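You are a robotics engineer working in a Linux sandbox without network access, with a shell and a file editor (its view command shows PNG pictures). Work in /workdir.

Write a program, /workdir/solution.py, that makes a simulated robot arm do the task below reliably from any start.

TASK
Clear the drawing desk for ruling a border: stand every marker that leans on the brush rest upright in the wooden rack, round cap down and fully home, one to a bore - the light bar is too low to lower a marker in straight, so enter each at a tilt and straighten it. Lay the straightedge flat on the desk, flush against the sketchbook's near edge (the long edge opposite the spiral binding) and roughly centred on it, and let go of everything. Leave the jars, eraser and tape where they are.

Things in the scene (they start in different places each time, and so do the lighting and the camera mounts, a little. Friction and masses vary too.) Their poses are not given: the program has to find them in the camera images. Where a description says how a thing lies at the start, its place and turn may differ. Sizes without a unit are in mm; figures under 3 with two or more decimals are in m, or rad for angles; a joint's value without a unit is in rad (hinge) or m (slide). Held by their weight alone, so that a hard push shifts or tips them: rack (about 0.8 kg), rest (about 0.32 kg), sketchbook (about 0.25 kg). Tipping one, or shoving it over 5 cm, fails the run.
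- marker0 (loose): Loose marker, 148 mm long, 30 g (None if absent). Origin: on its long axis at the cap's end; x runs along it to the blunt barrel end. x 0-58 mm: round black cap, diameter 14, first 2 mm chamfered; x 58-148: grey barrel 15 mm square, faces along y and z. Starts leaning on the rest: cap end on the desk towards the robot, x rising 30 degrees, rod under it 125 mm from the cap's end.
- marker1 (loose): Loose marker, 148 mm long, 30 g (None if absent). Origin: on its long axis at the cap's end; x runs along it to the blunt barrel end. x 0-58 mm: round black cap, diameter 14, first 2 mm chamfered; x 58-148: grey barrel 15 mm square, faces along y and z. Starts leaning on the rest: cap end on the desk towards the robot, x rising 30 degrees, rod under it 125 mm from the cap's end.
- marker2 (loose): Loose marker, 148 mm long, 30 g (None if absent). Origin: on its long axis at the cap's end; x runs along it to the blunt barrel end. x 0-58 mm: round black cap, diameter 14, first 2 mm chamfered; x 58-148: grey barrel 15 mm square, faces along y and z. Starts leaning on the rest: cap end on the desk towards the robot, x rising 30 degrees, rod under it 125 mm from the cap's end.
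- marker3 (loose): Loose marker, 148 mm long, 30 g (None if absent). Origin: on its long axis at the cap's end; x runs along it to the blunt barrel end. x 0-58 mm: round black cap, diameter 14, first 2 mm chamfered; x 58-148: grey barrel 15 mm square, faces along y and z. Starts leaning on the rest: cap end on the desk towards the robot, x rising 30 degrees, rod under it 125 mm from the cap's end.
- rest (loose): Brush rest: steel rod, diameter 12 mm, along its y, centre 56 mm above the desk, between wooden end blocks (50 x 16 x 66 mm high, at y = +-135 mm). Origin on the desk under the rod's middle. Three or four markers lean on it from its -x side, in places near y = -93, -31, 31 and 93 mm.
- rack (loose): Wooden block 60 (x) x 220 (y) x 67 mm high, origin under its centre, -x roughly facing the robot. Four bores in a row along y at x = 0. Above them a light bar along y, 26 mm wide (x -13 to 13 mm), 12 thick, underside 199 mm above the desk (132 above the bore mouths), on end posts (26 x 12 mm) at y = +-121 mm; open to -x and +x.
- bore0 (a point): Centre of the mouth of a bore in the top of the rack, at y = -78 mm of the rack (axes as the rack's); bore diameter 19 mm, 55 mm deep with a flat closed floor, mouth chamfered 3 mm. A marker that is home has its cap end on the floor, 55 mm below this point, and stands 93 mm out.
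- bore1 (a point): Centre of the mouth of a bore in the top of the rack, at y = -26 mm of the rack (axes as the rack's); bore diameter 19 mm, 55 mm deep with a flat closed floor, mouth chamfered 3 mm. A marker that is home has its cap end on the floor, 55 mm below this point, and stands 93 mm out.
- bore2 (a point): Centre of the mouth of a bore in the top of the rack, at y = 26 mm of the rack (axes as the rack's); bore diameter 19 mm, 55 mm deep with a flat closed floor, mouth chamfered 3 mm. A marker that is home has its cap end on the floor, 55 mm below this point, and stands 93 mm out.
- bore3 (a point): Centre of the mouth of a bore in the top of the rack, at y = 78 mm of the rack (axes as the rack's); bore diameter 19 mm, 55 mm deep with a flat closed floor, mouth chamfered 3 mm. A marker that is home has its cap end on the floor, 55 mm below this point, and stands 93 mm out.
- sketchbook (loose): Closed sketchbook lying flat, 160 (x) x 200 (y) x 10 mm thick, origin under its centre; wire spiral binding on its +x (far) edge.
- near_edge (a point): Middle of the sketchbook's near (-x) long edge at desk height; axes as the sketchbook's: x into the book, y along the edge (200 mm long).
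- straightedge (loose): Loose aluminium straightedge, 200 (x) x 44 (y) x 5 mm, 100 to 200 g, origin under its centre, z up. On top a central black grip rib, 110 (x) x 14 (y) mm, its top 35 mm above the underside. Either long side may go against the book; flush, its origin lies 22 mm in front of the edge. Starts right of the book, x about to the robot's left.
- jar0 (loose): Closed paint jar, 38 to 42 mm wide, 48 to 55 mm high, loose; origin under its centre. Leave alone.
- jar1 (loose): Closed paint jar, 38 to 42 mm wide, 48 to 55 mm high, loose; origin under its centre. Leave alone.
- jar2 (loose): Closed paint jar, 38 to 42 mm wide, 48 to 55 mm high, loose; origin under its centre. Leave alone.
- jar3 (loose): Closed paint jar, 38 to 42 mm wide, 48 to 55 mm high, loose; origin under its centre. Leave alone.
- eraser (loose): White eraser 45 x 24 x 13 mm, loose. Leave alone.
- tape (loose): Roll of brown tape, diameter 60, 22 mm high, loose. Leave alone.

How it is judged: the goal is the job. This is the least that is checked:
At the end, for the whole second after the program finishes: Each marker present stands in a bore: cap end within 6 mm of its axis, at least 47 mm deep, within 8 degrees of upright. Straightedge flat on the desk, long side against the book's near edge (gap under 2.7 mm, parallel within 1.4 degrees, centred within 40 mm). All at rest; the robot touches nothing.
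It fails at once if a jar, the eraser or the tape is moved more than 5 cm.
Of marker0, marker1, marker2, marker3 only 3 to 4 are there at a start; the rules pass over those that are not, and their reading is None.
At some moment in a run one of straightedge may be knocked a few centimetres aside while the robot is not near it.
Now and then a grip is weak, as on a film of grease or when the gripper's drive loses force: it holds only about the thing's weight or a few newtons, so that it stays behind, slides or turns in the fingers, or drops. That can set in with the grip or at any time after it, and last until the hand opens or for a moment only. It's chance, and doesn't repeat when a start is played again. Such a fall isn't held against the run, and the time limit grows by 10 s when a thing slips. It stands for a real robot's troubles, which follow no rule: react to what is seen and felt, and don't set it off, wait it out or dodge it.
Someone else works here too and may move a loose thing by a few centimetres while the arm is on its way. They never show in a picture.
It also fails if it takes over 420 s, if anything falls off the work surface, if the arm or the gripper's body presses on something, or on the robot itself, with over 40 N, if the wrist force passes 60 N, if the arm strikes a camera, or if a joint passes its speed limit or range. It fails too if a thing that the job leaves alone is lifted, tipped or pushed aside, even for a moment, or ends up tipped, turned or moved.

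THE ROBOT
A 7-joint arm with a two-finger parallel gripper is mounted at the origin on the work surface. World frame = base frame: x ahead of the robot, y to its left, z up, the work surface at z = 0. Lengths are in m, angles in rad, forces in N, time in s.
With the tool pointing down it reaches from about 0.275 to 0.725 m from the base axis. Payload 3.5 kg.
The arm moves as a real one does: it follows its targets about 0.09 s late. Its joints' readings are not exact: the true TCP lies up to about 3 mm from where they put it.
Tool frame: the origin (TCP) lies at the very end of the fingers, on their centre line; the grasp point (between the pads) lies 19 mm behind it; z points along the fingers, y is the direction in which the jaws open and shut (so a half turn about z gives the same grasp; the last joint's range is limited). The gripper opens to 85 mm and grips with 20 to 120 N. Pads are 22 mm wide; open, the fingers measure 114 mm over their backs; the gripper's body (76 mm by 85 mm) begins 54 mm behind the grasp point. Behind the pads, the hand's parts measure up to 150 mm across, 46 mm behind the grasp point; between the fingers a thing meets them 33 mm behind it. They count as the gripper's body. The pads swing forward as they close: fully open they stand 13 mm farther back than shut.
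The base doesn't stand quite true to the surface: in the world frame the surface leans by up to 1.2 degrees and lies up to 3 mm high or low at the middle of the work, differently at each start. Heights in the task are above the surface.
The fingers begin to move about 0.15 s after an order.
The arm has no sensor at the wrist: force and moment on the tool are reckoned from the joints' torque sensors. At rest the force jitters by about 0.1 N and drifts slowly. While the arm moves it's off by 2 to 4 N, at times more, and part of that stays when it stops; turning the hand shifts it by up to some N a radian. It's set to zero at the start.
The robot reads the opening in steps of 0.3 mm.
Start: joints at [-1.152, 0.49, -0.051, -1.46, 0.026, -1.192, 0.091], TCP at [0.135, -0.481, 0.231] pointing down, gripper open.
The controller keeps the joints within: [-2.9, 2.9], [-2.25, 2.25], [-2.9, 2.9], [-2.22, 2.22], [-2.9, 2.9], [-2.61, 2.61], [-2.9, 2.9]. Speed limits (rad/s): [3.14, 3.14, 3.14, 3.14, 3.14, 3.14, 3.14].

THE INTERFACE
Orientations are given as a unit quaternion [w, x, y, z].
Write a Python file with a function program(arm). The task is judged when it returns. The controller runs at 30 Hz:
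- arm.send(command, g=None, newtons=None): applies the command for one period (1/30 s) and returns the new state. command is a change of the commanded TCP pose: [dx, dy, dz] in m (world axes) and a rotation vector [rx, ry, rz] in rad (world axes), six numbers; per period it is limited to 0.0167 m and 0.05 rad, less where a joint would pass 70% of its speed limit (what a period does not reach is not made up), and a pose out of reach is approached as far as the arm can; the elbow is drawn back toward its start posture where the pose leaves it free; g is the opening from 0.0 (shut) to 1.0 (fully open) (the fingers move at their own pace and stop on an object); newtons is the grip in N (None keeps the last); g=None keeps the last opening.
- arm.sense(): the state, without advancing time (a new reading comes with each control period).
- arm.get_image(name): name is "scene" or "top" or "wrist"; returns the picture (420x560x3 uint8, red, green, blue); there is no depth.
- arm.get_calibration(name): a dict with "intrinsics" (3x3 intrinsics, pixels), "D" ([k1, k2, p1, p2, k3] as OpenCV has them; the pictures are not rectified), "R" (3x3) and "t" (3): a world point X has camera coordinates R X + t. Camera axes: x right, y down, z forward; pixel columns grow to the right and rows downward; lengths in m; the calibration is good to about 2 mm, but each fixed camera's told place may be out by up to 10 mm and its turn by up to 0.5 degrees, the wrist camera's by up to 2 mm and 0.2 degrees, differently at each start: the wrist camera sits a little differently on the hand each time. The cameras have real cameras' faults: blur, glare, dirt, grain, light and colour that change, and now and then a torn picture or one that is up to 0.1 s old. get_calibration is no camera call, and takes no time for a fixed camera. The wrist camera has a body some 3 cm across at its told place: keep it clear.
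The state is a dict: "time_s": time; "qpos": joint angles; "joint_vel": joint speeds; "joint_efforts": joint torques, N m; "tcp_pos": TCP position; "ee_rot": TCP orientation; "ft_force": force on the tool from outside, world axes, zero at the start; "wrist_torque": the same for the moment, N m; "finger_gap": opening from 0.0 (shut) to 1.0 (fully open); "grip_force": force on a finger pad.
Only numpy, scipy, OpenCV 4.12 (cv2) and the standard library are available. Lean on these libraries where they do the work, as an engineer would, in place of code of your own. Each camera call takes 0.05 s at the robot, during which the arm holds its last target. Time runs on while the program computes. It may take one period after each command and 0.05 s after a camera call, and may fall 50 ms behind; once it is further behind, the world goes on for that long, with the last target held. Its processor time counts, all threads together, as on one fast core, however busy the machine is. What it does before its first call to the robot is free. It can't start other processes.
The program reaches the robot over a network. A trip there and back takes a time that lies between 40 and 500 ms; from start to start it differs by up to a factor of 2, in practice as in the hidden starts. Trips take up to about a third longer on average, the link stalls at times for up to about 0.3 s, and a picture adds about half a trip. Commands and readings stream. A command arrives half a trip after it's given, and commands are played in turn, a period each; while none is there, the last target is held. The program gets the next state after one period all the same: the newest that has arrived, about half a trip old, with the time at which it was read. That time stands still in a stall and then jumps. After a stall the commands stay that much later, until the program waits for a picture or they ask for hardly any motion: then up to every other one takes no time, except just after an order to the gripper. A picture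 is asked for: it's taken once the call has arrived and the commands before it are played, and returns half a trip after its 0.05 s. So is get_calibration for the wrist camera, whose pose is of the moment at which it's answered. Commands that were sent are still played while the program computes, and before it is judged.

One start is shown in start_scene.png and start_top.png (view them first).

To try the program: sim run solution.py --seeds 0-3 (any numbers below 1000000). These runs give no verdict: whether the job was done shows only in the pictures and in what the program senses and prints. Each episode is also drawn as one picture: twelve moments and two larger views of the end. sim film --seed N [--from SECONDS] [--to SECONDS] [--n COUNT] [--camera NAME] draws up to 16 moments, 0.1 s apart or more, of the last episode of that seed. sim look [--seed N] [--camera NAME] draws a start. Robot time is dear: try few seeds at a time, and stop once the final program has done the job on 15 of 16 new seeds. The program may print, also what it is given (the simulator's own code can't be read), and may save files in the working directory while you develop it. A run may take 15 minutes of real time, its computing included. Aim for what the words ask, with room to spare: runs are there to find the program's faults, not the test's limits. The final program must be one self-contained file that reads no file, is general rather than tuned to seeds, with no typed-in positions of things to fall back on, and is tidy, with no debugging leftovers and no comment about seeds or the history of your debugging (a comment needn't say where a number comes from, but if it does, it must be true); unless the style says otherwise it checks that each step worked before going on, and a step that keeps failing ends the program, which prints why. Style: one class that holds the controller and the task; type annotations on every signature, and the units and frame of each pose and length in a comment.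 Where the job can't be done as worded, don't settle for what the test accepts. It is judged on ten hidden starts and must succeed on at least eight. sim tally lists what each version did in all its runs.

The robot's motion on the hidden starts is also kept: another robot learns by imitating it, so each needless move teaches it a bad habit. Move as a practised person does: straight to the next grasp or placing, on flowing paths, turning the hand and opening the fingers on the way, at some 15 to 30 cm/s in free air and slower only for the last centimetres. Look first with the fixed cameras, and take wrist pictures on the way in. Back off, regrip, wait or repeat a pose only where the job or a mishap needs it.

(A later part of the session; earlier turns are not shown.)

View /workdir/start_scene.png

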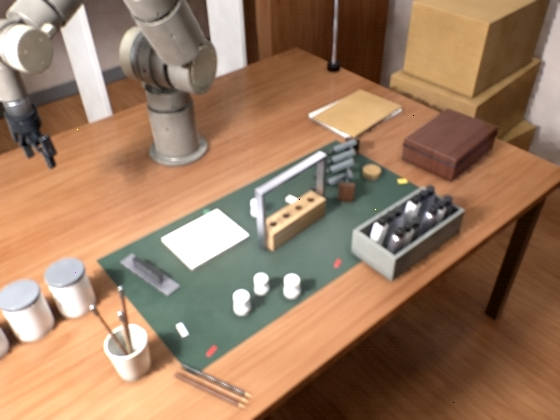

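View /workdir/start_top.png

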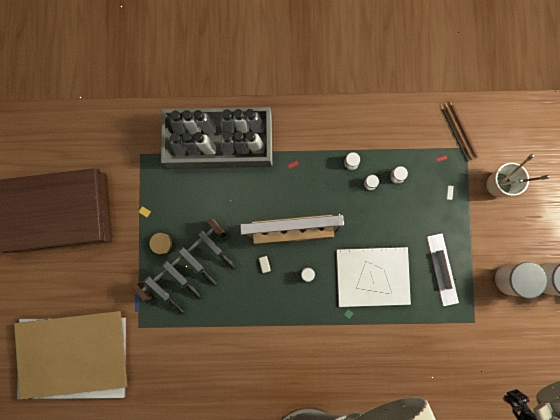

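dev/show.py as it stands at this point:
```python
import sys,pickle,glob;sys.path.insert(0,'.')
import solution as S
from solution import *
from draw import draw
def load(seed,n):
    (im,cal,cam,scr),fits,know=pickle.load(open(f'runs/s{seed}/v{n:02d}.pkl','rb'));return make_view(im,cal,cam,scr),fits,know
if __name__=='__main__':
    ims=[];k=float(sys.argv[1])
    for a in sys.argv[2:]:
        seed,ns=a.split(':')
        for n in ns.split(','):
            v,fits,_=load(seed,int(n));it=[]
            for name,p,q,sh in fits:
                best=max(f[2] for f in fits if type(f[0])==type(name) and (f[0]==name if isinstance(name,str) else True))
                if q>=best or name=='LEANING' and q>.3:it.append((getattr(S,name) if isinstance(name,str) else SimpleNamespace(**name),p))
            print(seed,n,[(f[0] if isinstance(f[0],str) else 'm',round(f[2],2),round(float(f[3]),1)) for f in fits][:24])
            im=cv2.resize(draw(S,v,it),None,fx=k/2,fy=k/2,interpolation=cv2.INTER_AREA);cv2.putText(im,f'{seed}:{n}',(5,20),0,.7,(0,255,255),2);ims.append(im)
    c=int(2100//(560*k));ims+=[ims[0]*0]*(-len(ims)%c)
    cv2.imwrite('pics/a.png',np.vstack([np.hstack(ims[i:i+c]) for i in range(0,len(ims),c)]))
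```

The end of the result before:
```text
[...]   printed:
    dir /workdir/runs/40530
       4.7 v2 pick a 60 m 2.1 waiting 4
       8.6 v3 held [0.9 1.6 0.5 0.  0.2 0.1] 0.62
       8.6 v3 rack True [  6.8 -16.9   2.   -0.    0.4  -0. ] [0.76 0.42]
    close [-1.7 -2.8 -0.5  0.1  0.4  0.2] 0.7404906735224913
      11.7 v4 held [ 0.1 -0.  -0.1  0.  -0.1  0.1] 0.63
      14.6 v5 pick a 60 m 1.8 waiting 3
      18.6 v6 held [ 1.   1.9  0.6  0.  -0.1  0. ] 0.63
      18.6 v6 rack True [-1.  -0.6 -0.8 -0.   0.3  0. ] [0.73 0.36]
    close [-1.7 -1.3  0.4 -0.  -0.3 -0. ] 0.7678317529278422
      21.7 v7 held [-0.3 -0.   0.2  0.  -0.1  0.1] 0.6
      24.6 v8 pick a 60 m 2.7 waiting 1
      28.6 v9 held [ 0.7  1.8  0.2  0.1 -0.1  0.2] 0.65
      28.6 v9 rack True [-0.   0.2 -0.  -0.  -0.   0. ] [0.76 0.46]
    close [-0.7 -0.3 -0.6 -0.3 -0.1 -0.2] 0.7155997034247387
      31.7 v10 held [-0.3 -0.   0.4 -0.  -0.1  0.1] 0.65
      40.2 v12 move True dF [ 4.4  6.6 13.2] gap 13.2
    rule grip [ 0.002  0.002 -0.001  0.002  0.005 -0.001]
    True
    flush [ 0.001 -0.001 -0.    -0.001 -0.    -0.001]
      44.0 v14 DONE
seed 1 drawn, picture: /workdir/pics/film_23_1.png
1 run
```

```bash
cd /workdir; python3 dev/show.py 1.2 1:3,4,5,8,9,10,12,13,14
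```

View /workdir/pics/a.png

View /workdir/pics/film_23_1.png

```text
1 3 [('m', 0.62, 0.7), ('RACK', 0.76, 0.9), ('RACK', 0.42, 0.9)]
1 4 [('RACK', 0.74, 0.2), ('m', 0.63, 0.6)]
1 5 [('REST', 0.66, 1.0), ('REST', 0.37, 1.0), ('LEANING', 0.61, 1.0), ('LEANING', 0.64, 1.0), ('LEANING', 0.56, 1.0), ('LEANING', 0.03, 1.0), ('LEANING', -0.05, 1.0), ('REST', 0.78, 0.8), ('LEANING', 0.6, 1.0), ('LEANING', 0.65, 1.0), ('LEANING', 0.57, 1.0), ('LEANING', 0.02, 1.0), ('LEANING', -0.07, 1.0)]
1 8 [('REST', 0.65, 0.8), ('REST', 0.45, 0.9), ('LEANING', 0.68, 1.0), ('LEANING', 0.22, 1.0), ('LEANING', -0.09, 1.0), ('LEANING', -0.07, 0.9), ('LEANING', -0.03, 0.9), ('REST', 0.67, 0.8), ('LEANING', 0.68, 1.0), ('LEANING', 0.24, 1.0), ('LEANING', -0.08, 1.0), ('LEANING', -0.07, 0.9), ('LEANING', -0.04, 0.9)]
1 9 [('m', 0.65, 0.7), ('RACK', 0.76, 0.8), ('RACK', 0.46, 0.8)]
1 10 [('RACK', 0.72, 0.3), ('m', 0.65, 0.6)]
1 12 [('RULE', 0.82, 1.0), ('RULE', 0.5, 1.0)]
1 13 [('RULE', 0.57, 0.6), ('BOOK', 0.87, 0.7), ('BOOK', 0.5, 0.6)]
1 14 [('RULE', 0.42, 0.9), ('BOOK', 0.67, 0.6)]
```

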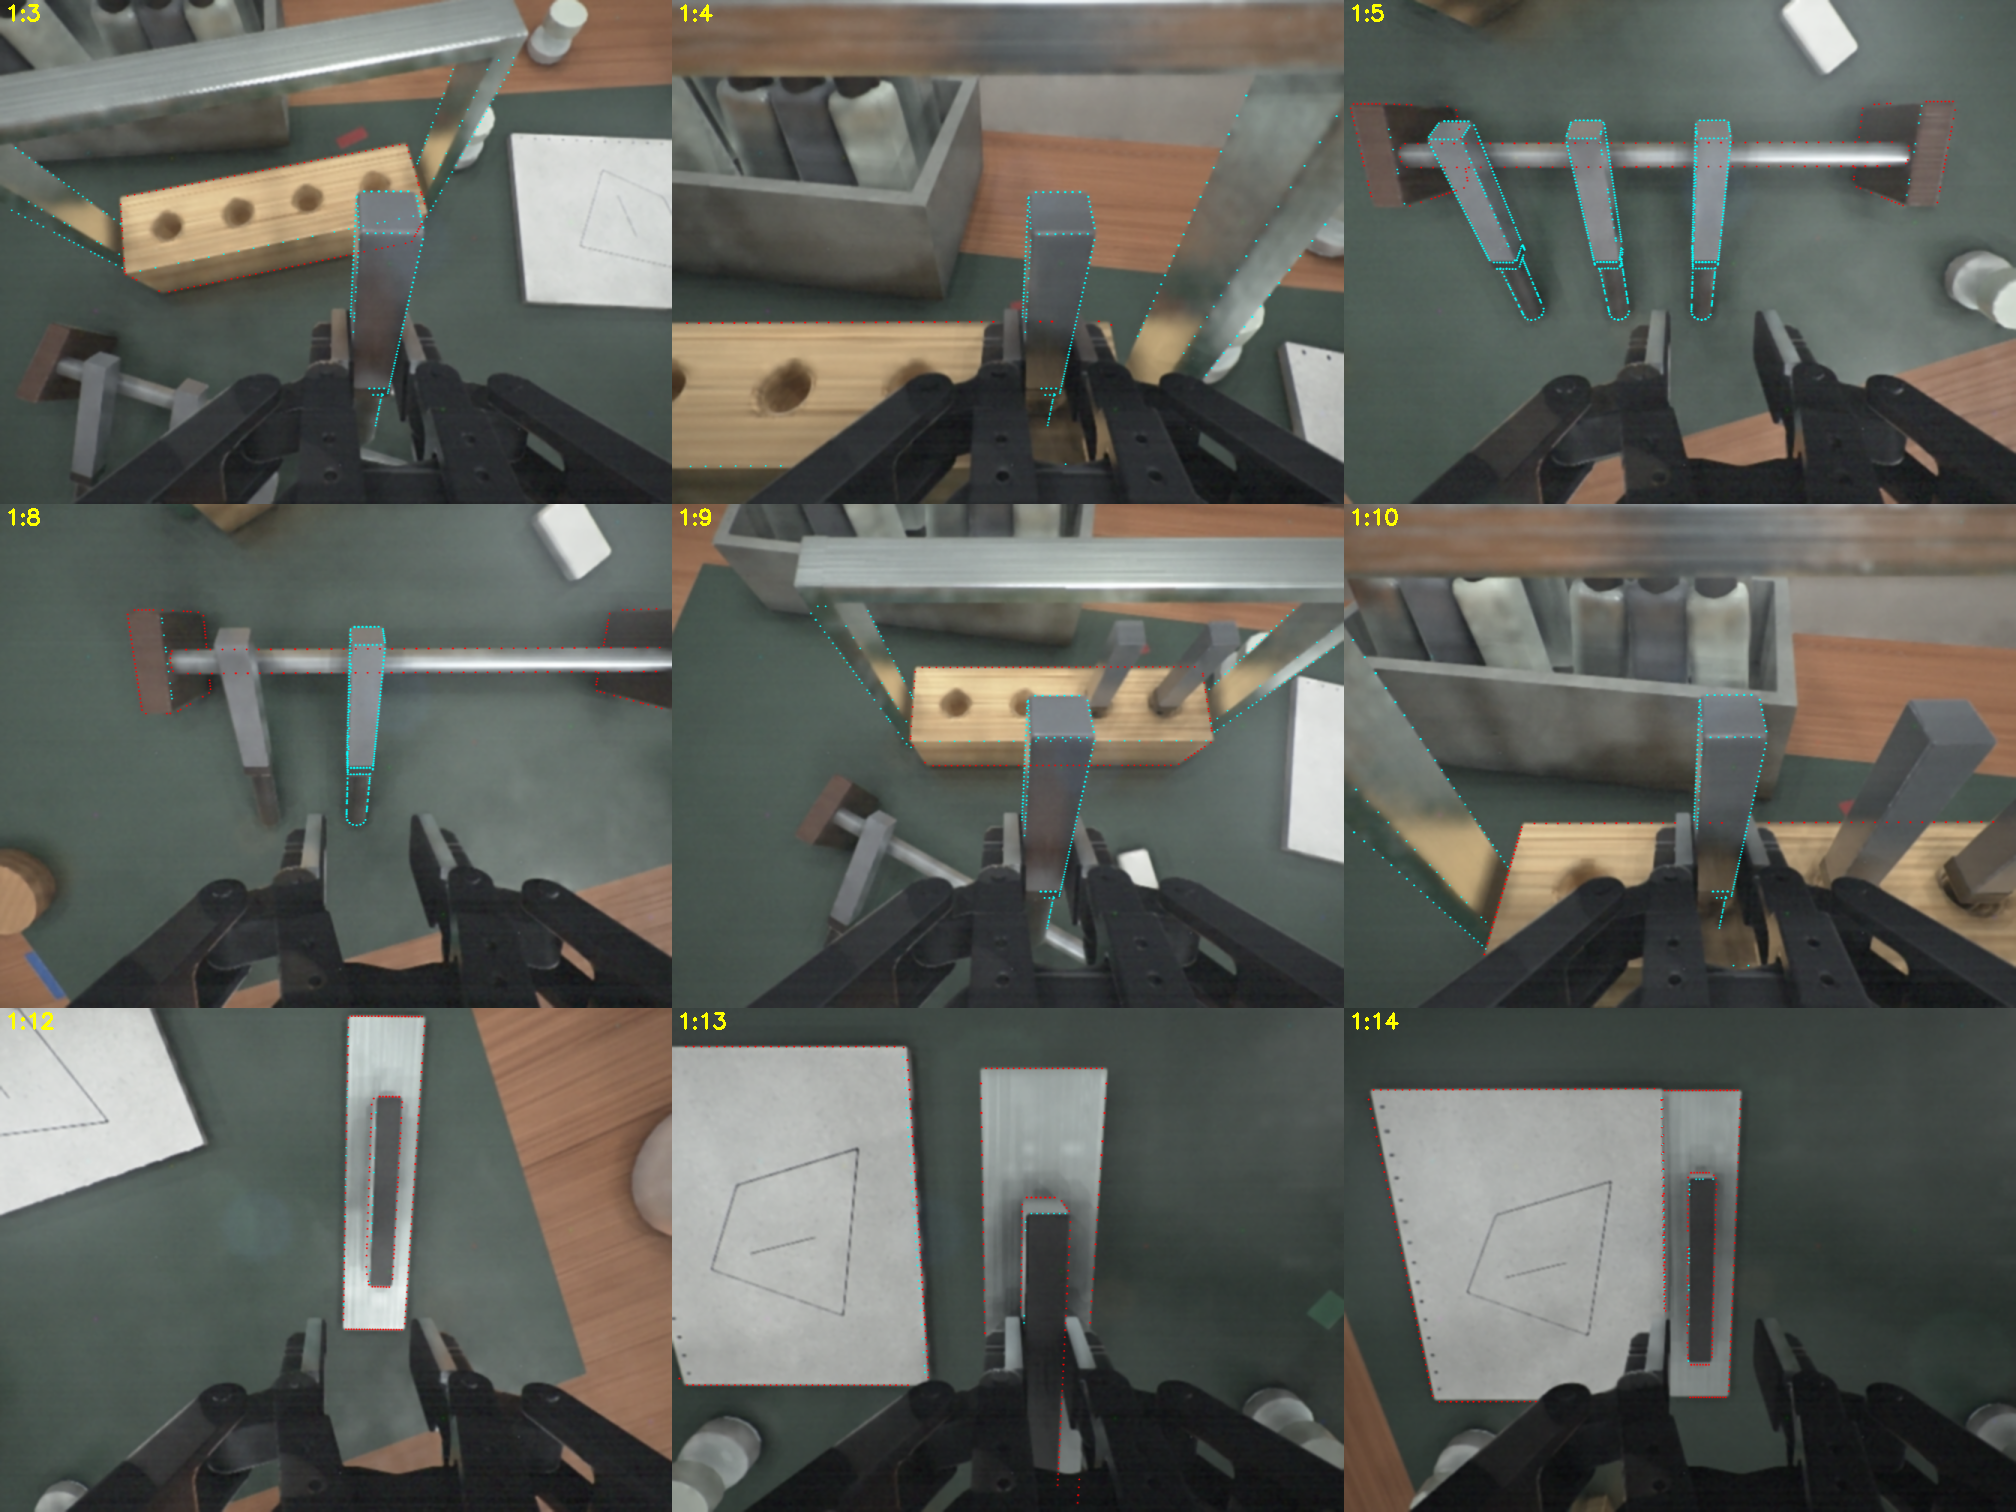

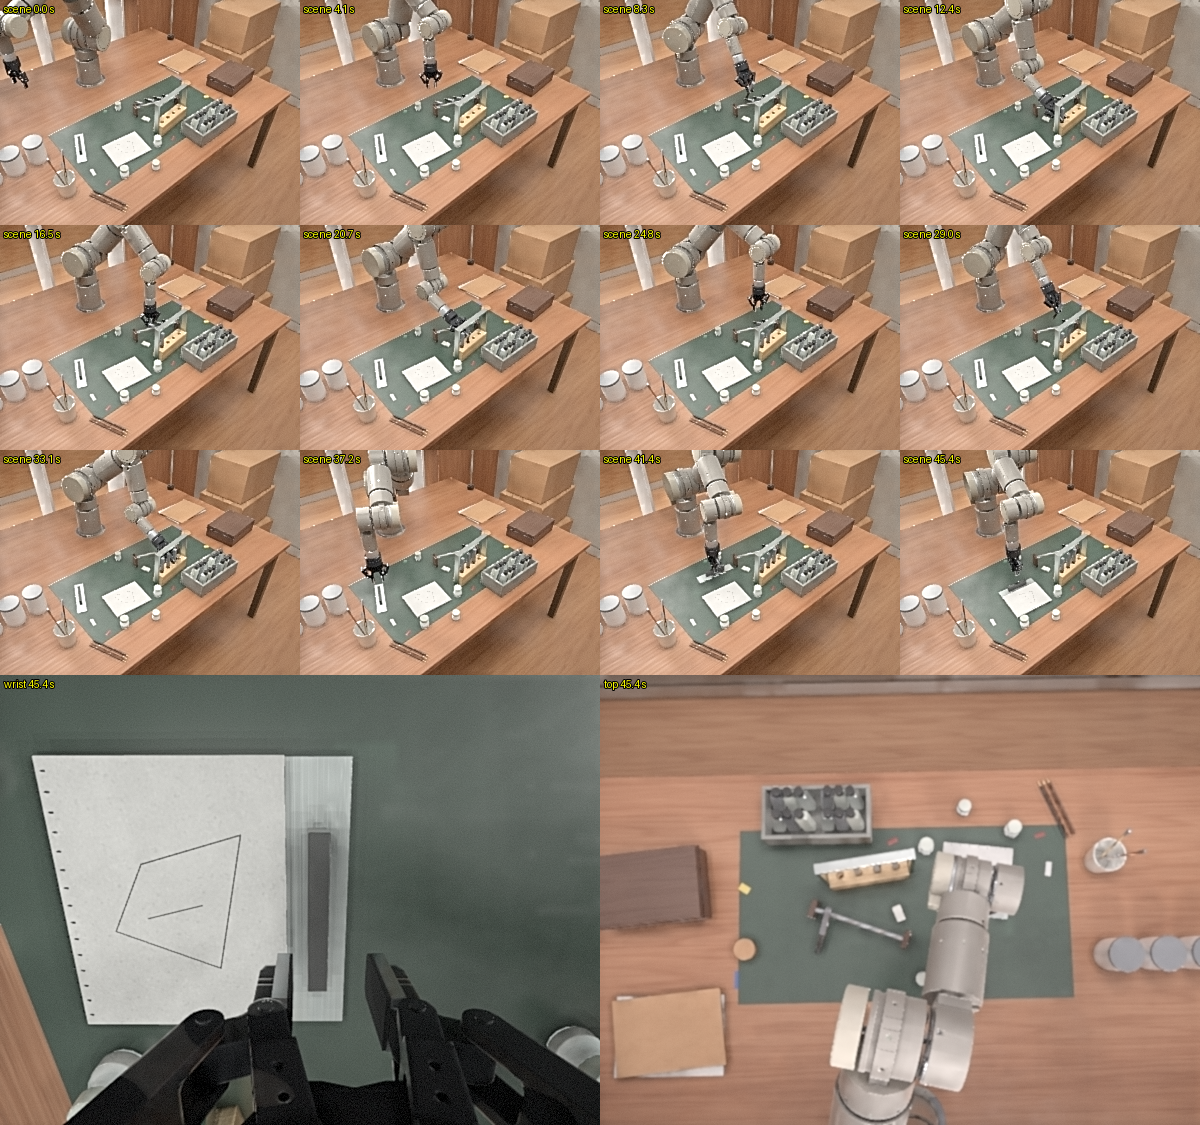

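```bash
cd /workdir; cat > dev/t5.py <<'E'
from show import *
np.set_printoptions(precision=1,suppress=True,linewidth=200)
v,f,k=load(1,8);base=[x for x in f if x[0]=='REST'][-1][1]
T=lambda p:to_twist(p)/np.repeat([MM,DEG],3)
for x in f[-5:]:print(T(inv(base)@x[1]),x[2])
for w in k['waiting']:
    m=refine(v,LEANING,w@inv(LEAN),FIXED_HEIGHT,reaches=(6,4,3,2,2));print(T(inv(base)@w@inv(LEAN)),T(inv(base)@m.pose),m.quality)
cv2.imwrite('pics/a.png',draw(S,v,[(LEANING,f[-4][1])],5)[400:1500,600:1800])
E
python3 dev/t5.py
cat > dev/plot.py <<'E'
import sys,glob,pickle,cv2,numpy as np
rows=[]
for seed in sys.argv[1:]:
    S=[s for f in sorted(glob.glob(f'runs/s{seed}/states*')) for s in pickle.load(open(f,'rb'))]
    t=np.array([s[0] for s in S]);F=np.array([s[2] for s in S]);P=np.array([s[1] for s in S]);g=np.array([s[3] for s in S])*85;gf=np.array([s[4] for s in S])
    im=np.full((520,2000,3),255,np.uint8);X=t/t[-1]*1990
    for y in range(-20,21,5):cv2.line(im,(0,150-y*7),(2000,150-y*7),(220,220,220))
    for k in range(0,int(t[-1]),2):cv2.putText(im,str(k),(int(k/t[-1]*1990),515),0,.4,(0,0,0))
    pl=lambda Y,c:cv2.polylines(im,[np.c_[X,Y].astype(np.int32)],False,c,1,cv2.LINE_AA)
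    for i,c in enumerate([(0,0,255),(0,160,0),(255,0,0)]):pl(150-F[:,i]*7,c)
    pl(500-P[:,2]*800,(0,0,0));pl(500-g*4,(200,0,200));pl(500-gf*4,(0,160,255));rows.append(im)
cv2.imwrite('pics/b.png',np.vstack(rows))
E
python3 dev/plot.py 1
```

View /workdir/pics/a.png

View /workdir/pics/b.png

```text
[-45.5  30.    0.    0.1  -0.    0.1] 0.6822232693473408
[-45.3  92.4   0.1   0.1  -0.    2.8] 0.2375258821608704
[-47.5 119.5   0.1   0.1   0.    0.4] -0.07547653241962213
[ -47.5 -112.4   -0.1    0.1   -0.     7.7] -0.07405550483629046
[-47.3  63.3   0.1   0.1  -0.    4.9] -0.038680042134840734
[-45.3  30.2  -1.1   0.1  -0.1  -0.4] [-45.4  30.   -1.1   0.1  -0.1   0.2] 0.7065035231937493
[-45.5  91.2  -1.    0.1  -0.1  -0.6] [-45.3  91.3  -1.    0.1  -0.1  -0.1] 0.6306541767413417
```

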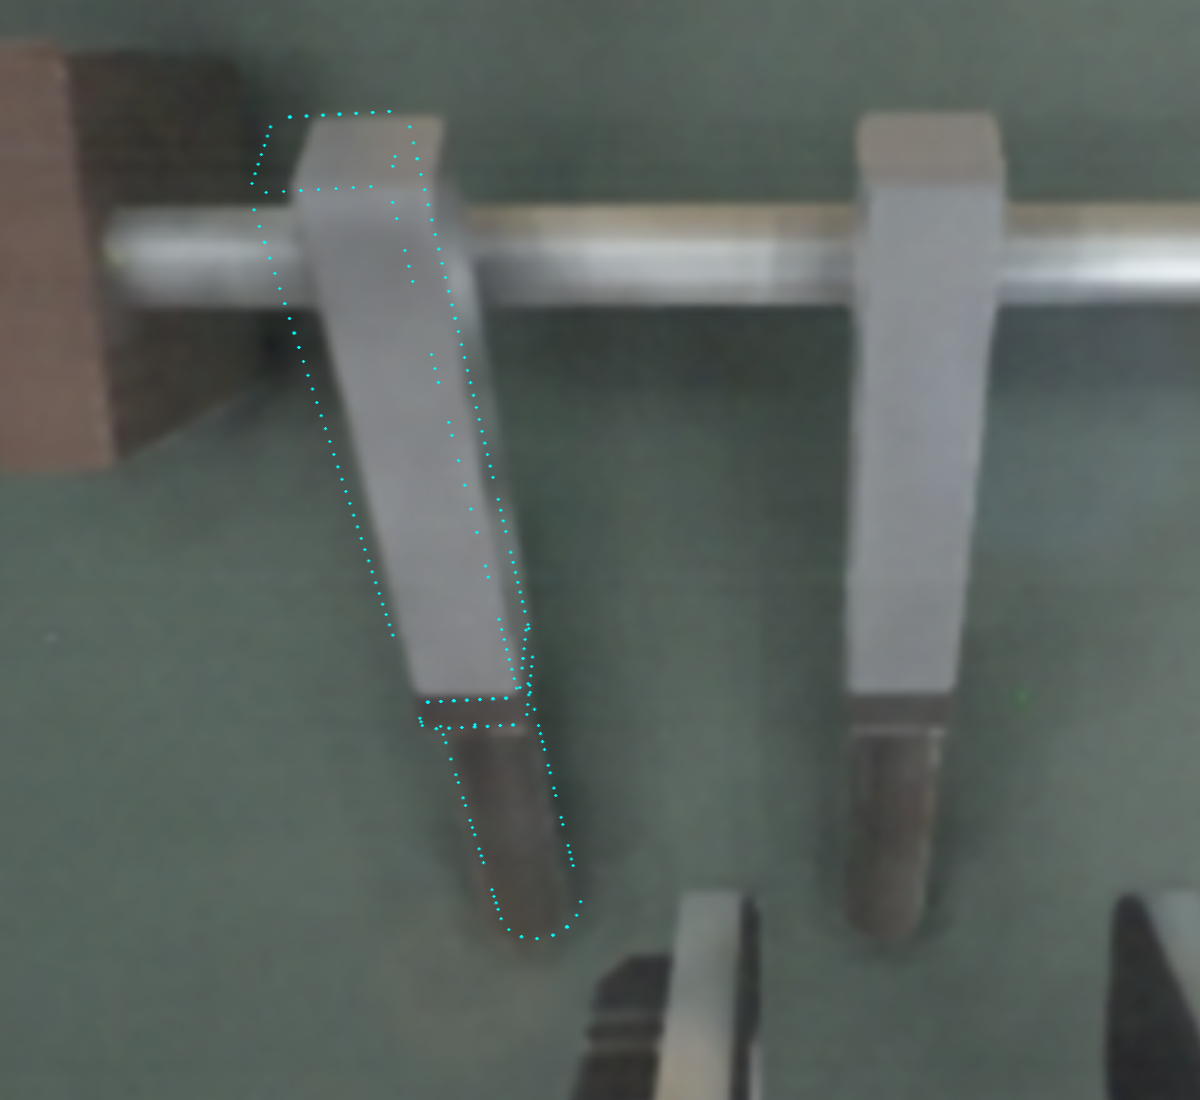

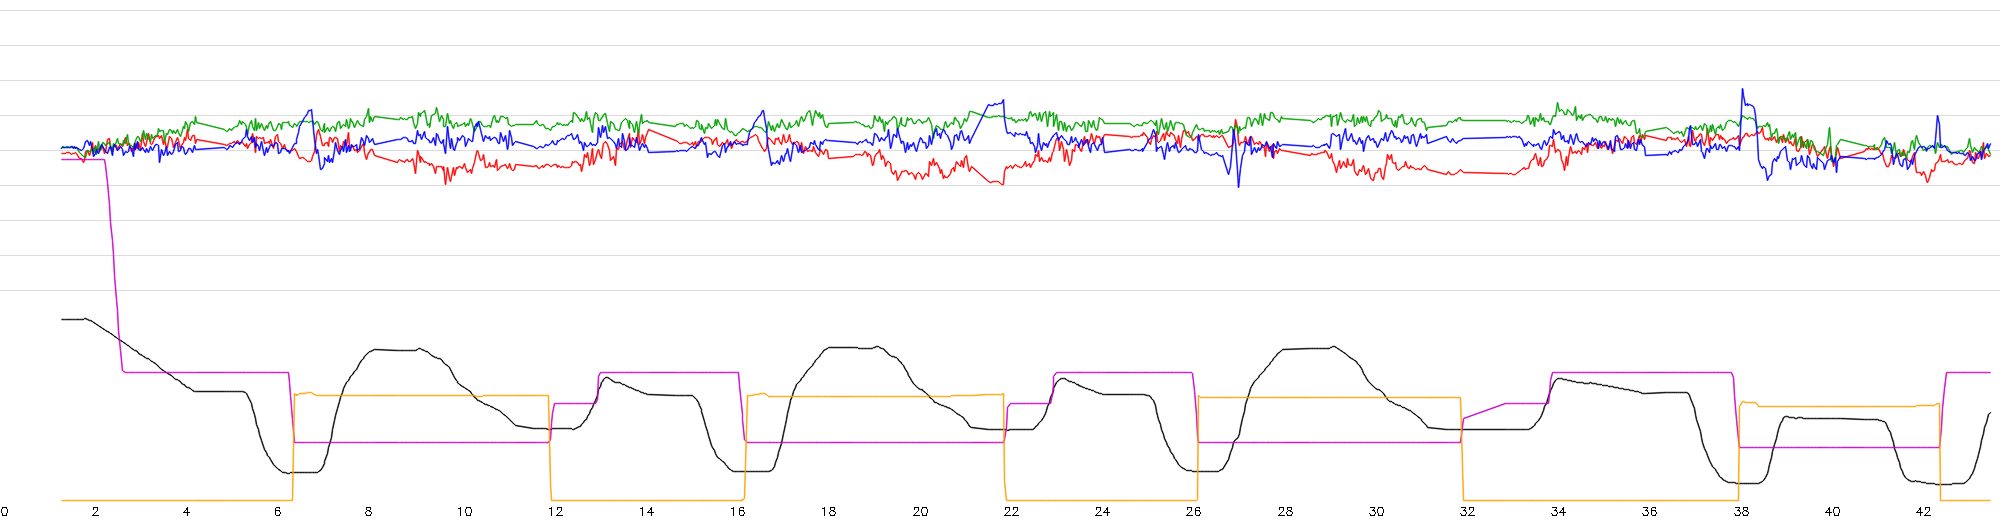

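```bash
cd /workdir; cat > dev/t6.py <<'E'
from show import *
np.set_printoptions(precision=2,suppress=True,linewidth=200)
for seed in sys.argv[1:]:
  for f in sorted(glob.glob(f'runs/s{seed}/states*')):
    S=pickle.load(open(f,'rb'))
    if len(S)<20:continue
    t,i=np.unique([s[0] for s in S],return_index=True);Q=np.array([s[5] for s in S])[i]
    V=np.abs(Q[3:]-Q[:-3])/(t[3:]-t[:-3])[:,None]/3.14;k=V.max(1).argmax()
    tt=np.arange(t[0],t[-1],1/30);QQ=np.array([np.interp(tt,t,c) for c in Q.T]).T
    q,r=rehearse(QQ[0],np.array([kinematics(x)[0] for x in QQ]))
    print(f[-6:-4],round(t[k],1),V[k],Q[k],'model err',q-Q[-1],round(r,2),round((JOINT_LIMITS-np.abs(Q)).min(),2))
E
python3 dev/t6.py 1
```

```text
01 2.8 [0.21 0.04 0.03 0.09 0.01 0.06 0.12] [-0.6   0.26 -0.06 -1.94  0.02 -0.94  0.26] model err [-0. -0.  0. -0. -0.  0.  0.] 0.18 0.18
02 7.9 [0.19 0.05 0.22 0.11 0.08 0.42 0.01] [ 0.43  0.49 -0.2  -1.87 -0.13 -0.42  0.56] model err [-0. -0.  0.  0.  0. -0.  0.] 0.28 0.28
03 9.6 [0.21 0.22 0.12 0.08 0.05 0.65 0.09] [ 0.43  0.73 -0.3  -2.1   0.01  0.62  0.26] model err [-0.11 -0.07  0.15 -0.03  0.05 -0.04 -0.15] 0.08 0.09
04 13.0 [0.07 0.27 0.09 0.06 0.13 0.61 0.09] [ 0.1   0.72 -0.03 -2.01 -0.14  0.4   0.1 ] model err [ 0.04  0.02 -0.07  0.03  0.05 -0.01 -0.04] 0.19 0.2
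05 17.8 [0.05 0.06 0.02 0.17 0.01 0.37 0.25] [ 0.41  0.5  -0.15 -1.81 -0.04 -0.47  0.38] model err [ 0.01  0.   -0.01  0.01 -0.   -0.01  0.01] 0.27 0.27
06 19.6 [0.08 0.24 0.1  0.1  0.01 0.67 0.01] [ 0.24  0.59 -0.03 -2.13  0.12  0.53 -0.04] model err [-0.02 -0.01  0.03 -0.01  0.01 -0.   -0.03] 0.04 0.05
07 22.9 [0.1  0.19 0.14 0.17 0.01 0.65 0.03] [ 0.2   0.71  0.   -1.98  0.15  0.36 -0.09] model err [ 0.01  0.01 -0.02  0.01  0.02 -0.   -0.01] 0.21 0.21
08 27.8 [0.01 0.07 0.06 0.22 0.03 0.4  0.21] [ 0.57  0.55 -0.22 -1.74 -0.03 -0.5   0.46] model err [-0.   -0.    0.01 -0.   -0.03 -0.01  0.03] 0.32 0.32
09 29.5 [0.09 0.22 0.13 0.1  0.08 0.65 0.04] [ 0.56  0.66 -0.26 -2.04  0.16  0.43  0.11] model err [-0.02 -0.01  0.02 -0.    0.01 -0.   -0.03] 0.12 0.13
11 33.8 [0.09 0.18 0.15 0.16 0.   0.64 0.01] [ 0.42  0.76 -0.13 -1.92  0.23  0.35 -0.02] model err [-0. -0.  0. -0. -0.  0.  0.] 0.27 0.27
12 39.8 [0.13 0.01 0.07 0.05 0.06 0.03 0.37] [-0.31  0.87 -0.09 -1.19  0.07 -1.08  0.78] model err [-0.01 -0.01  0.02 -0.01 -0.02  0.    0.01] 0.75 0.97
13 43.4 [0.01 0.1  0.01 0.05 0.01 0.14 0.01] [-0.23  0.95 -0.   -1.17 -0.01 -1.03  1.46] model err [-0.01 -0.01  0.03 -0.02 -0.02  0.01  0.01] 0.8 0.95
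```

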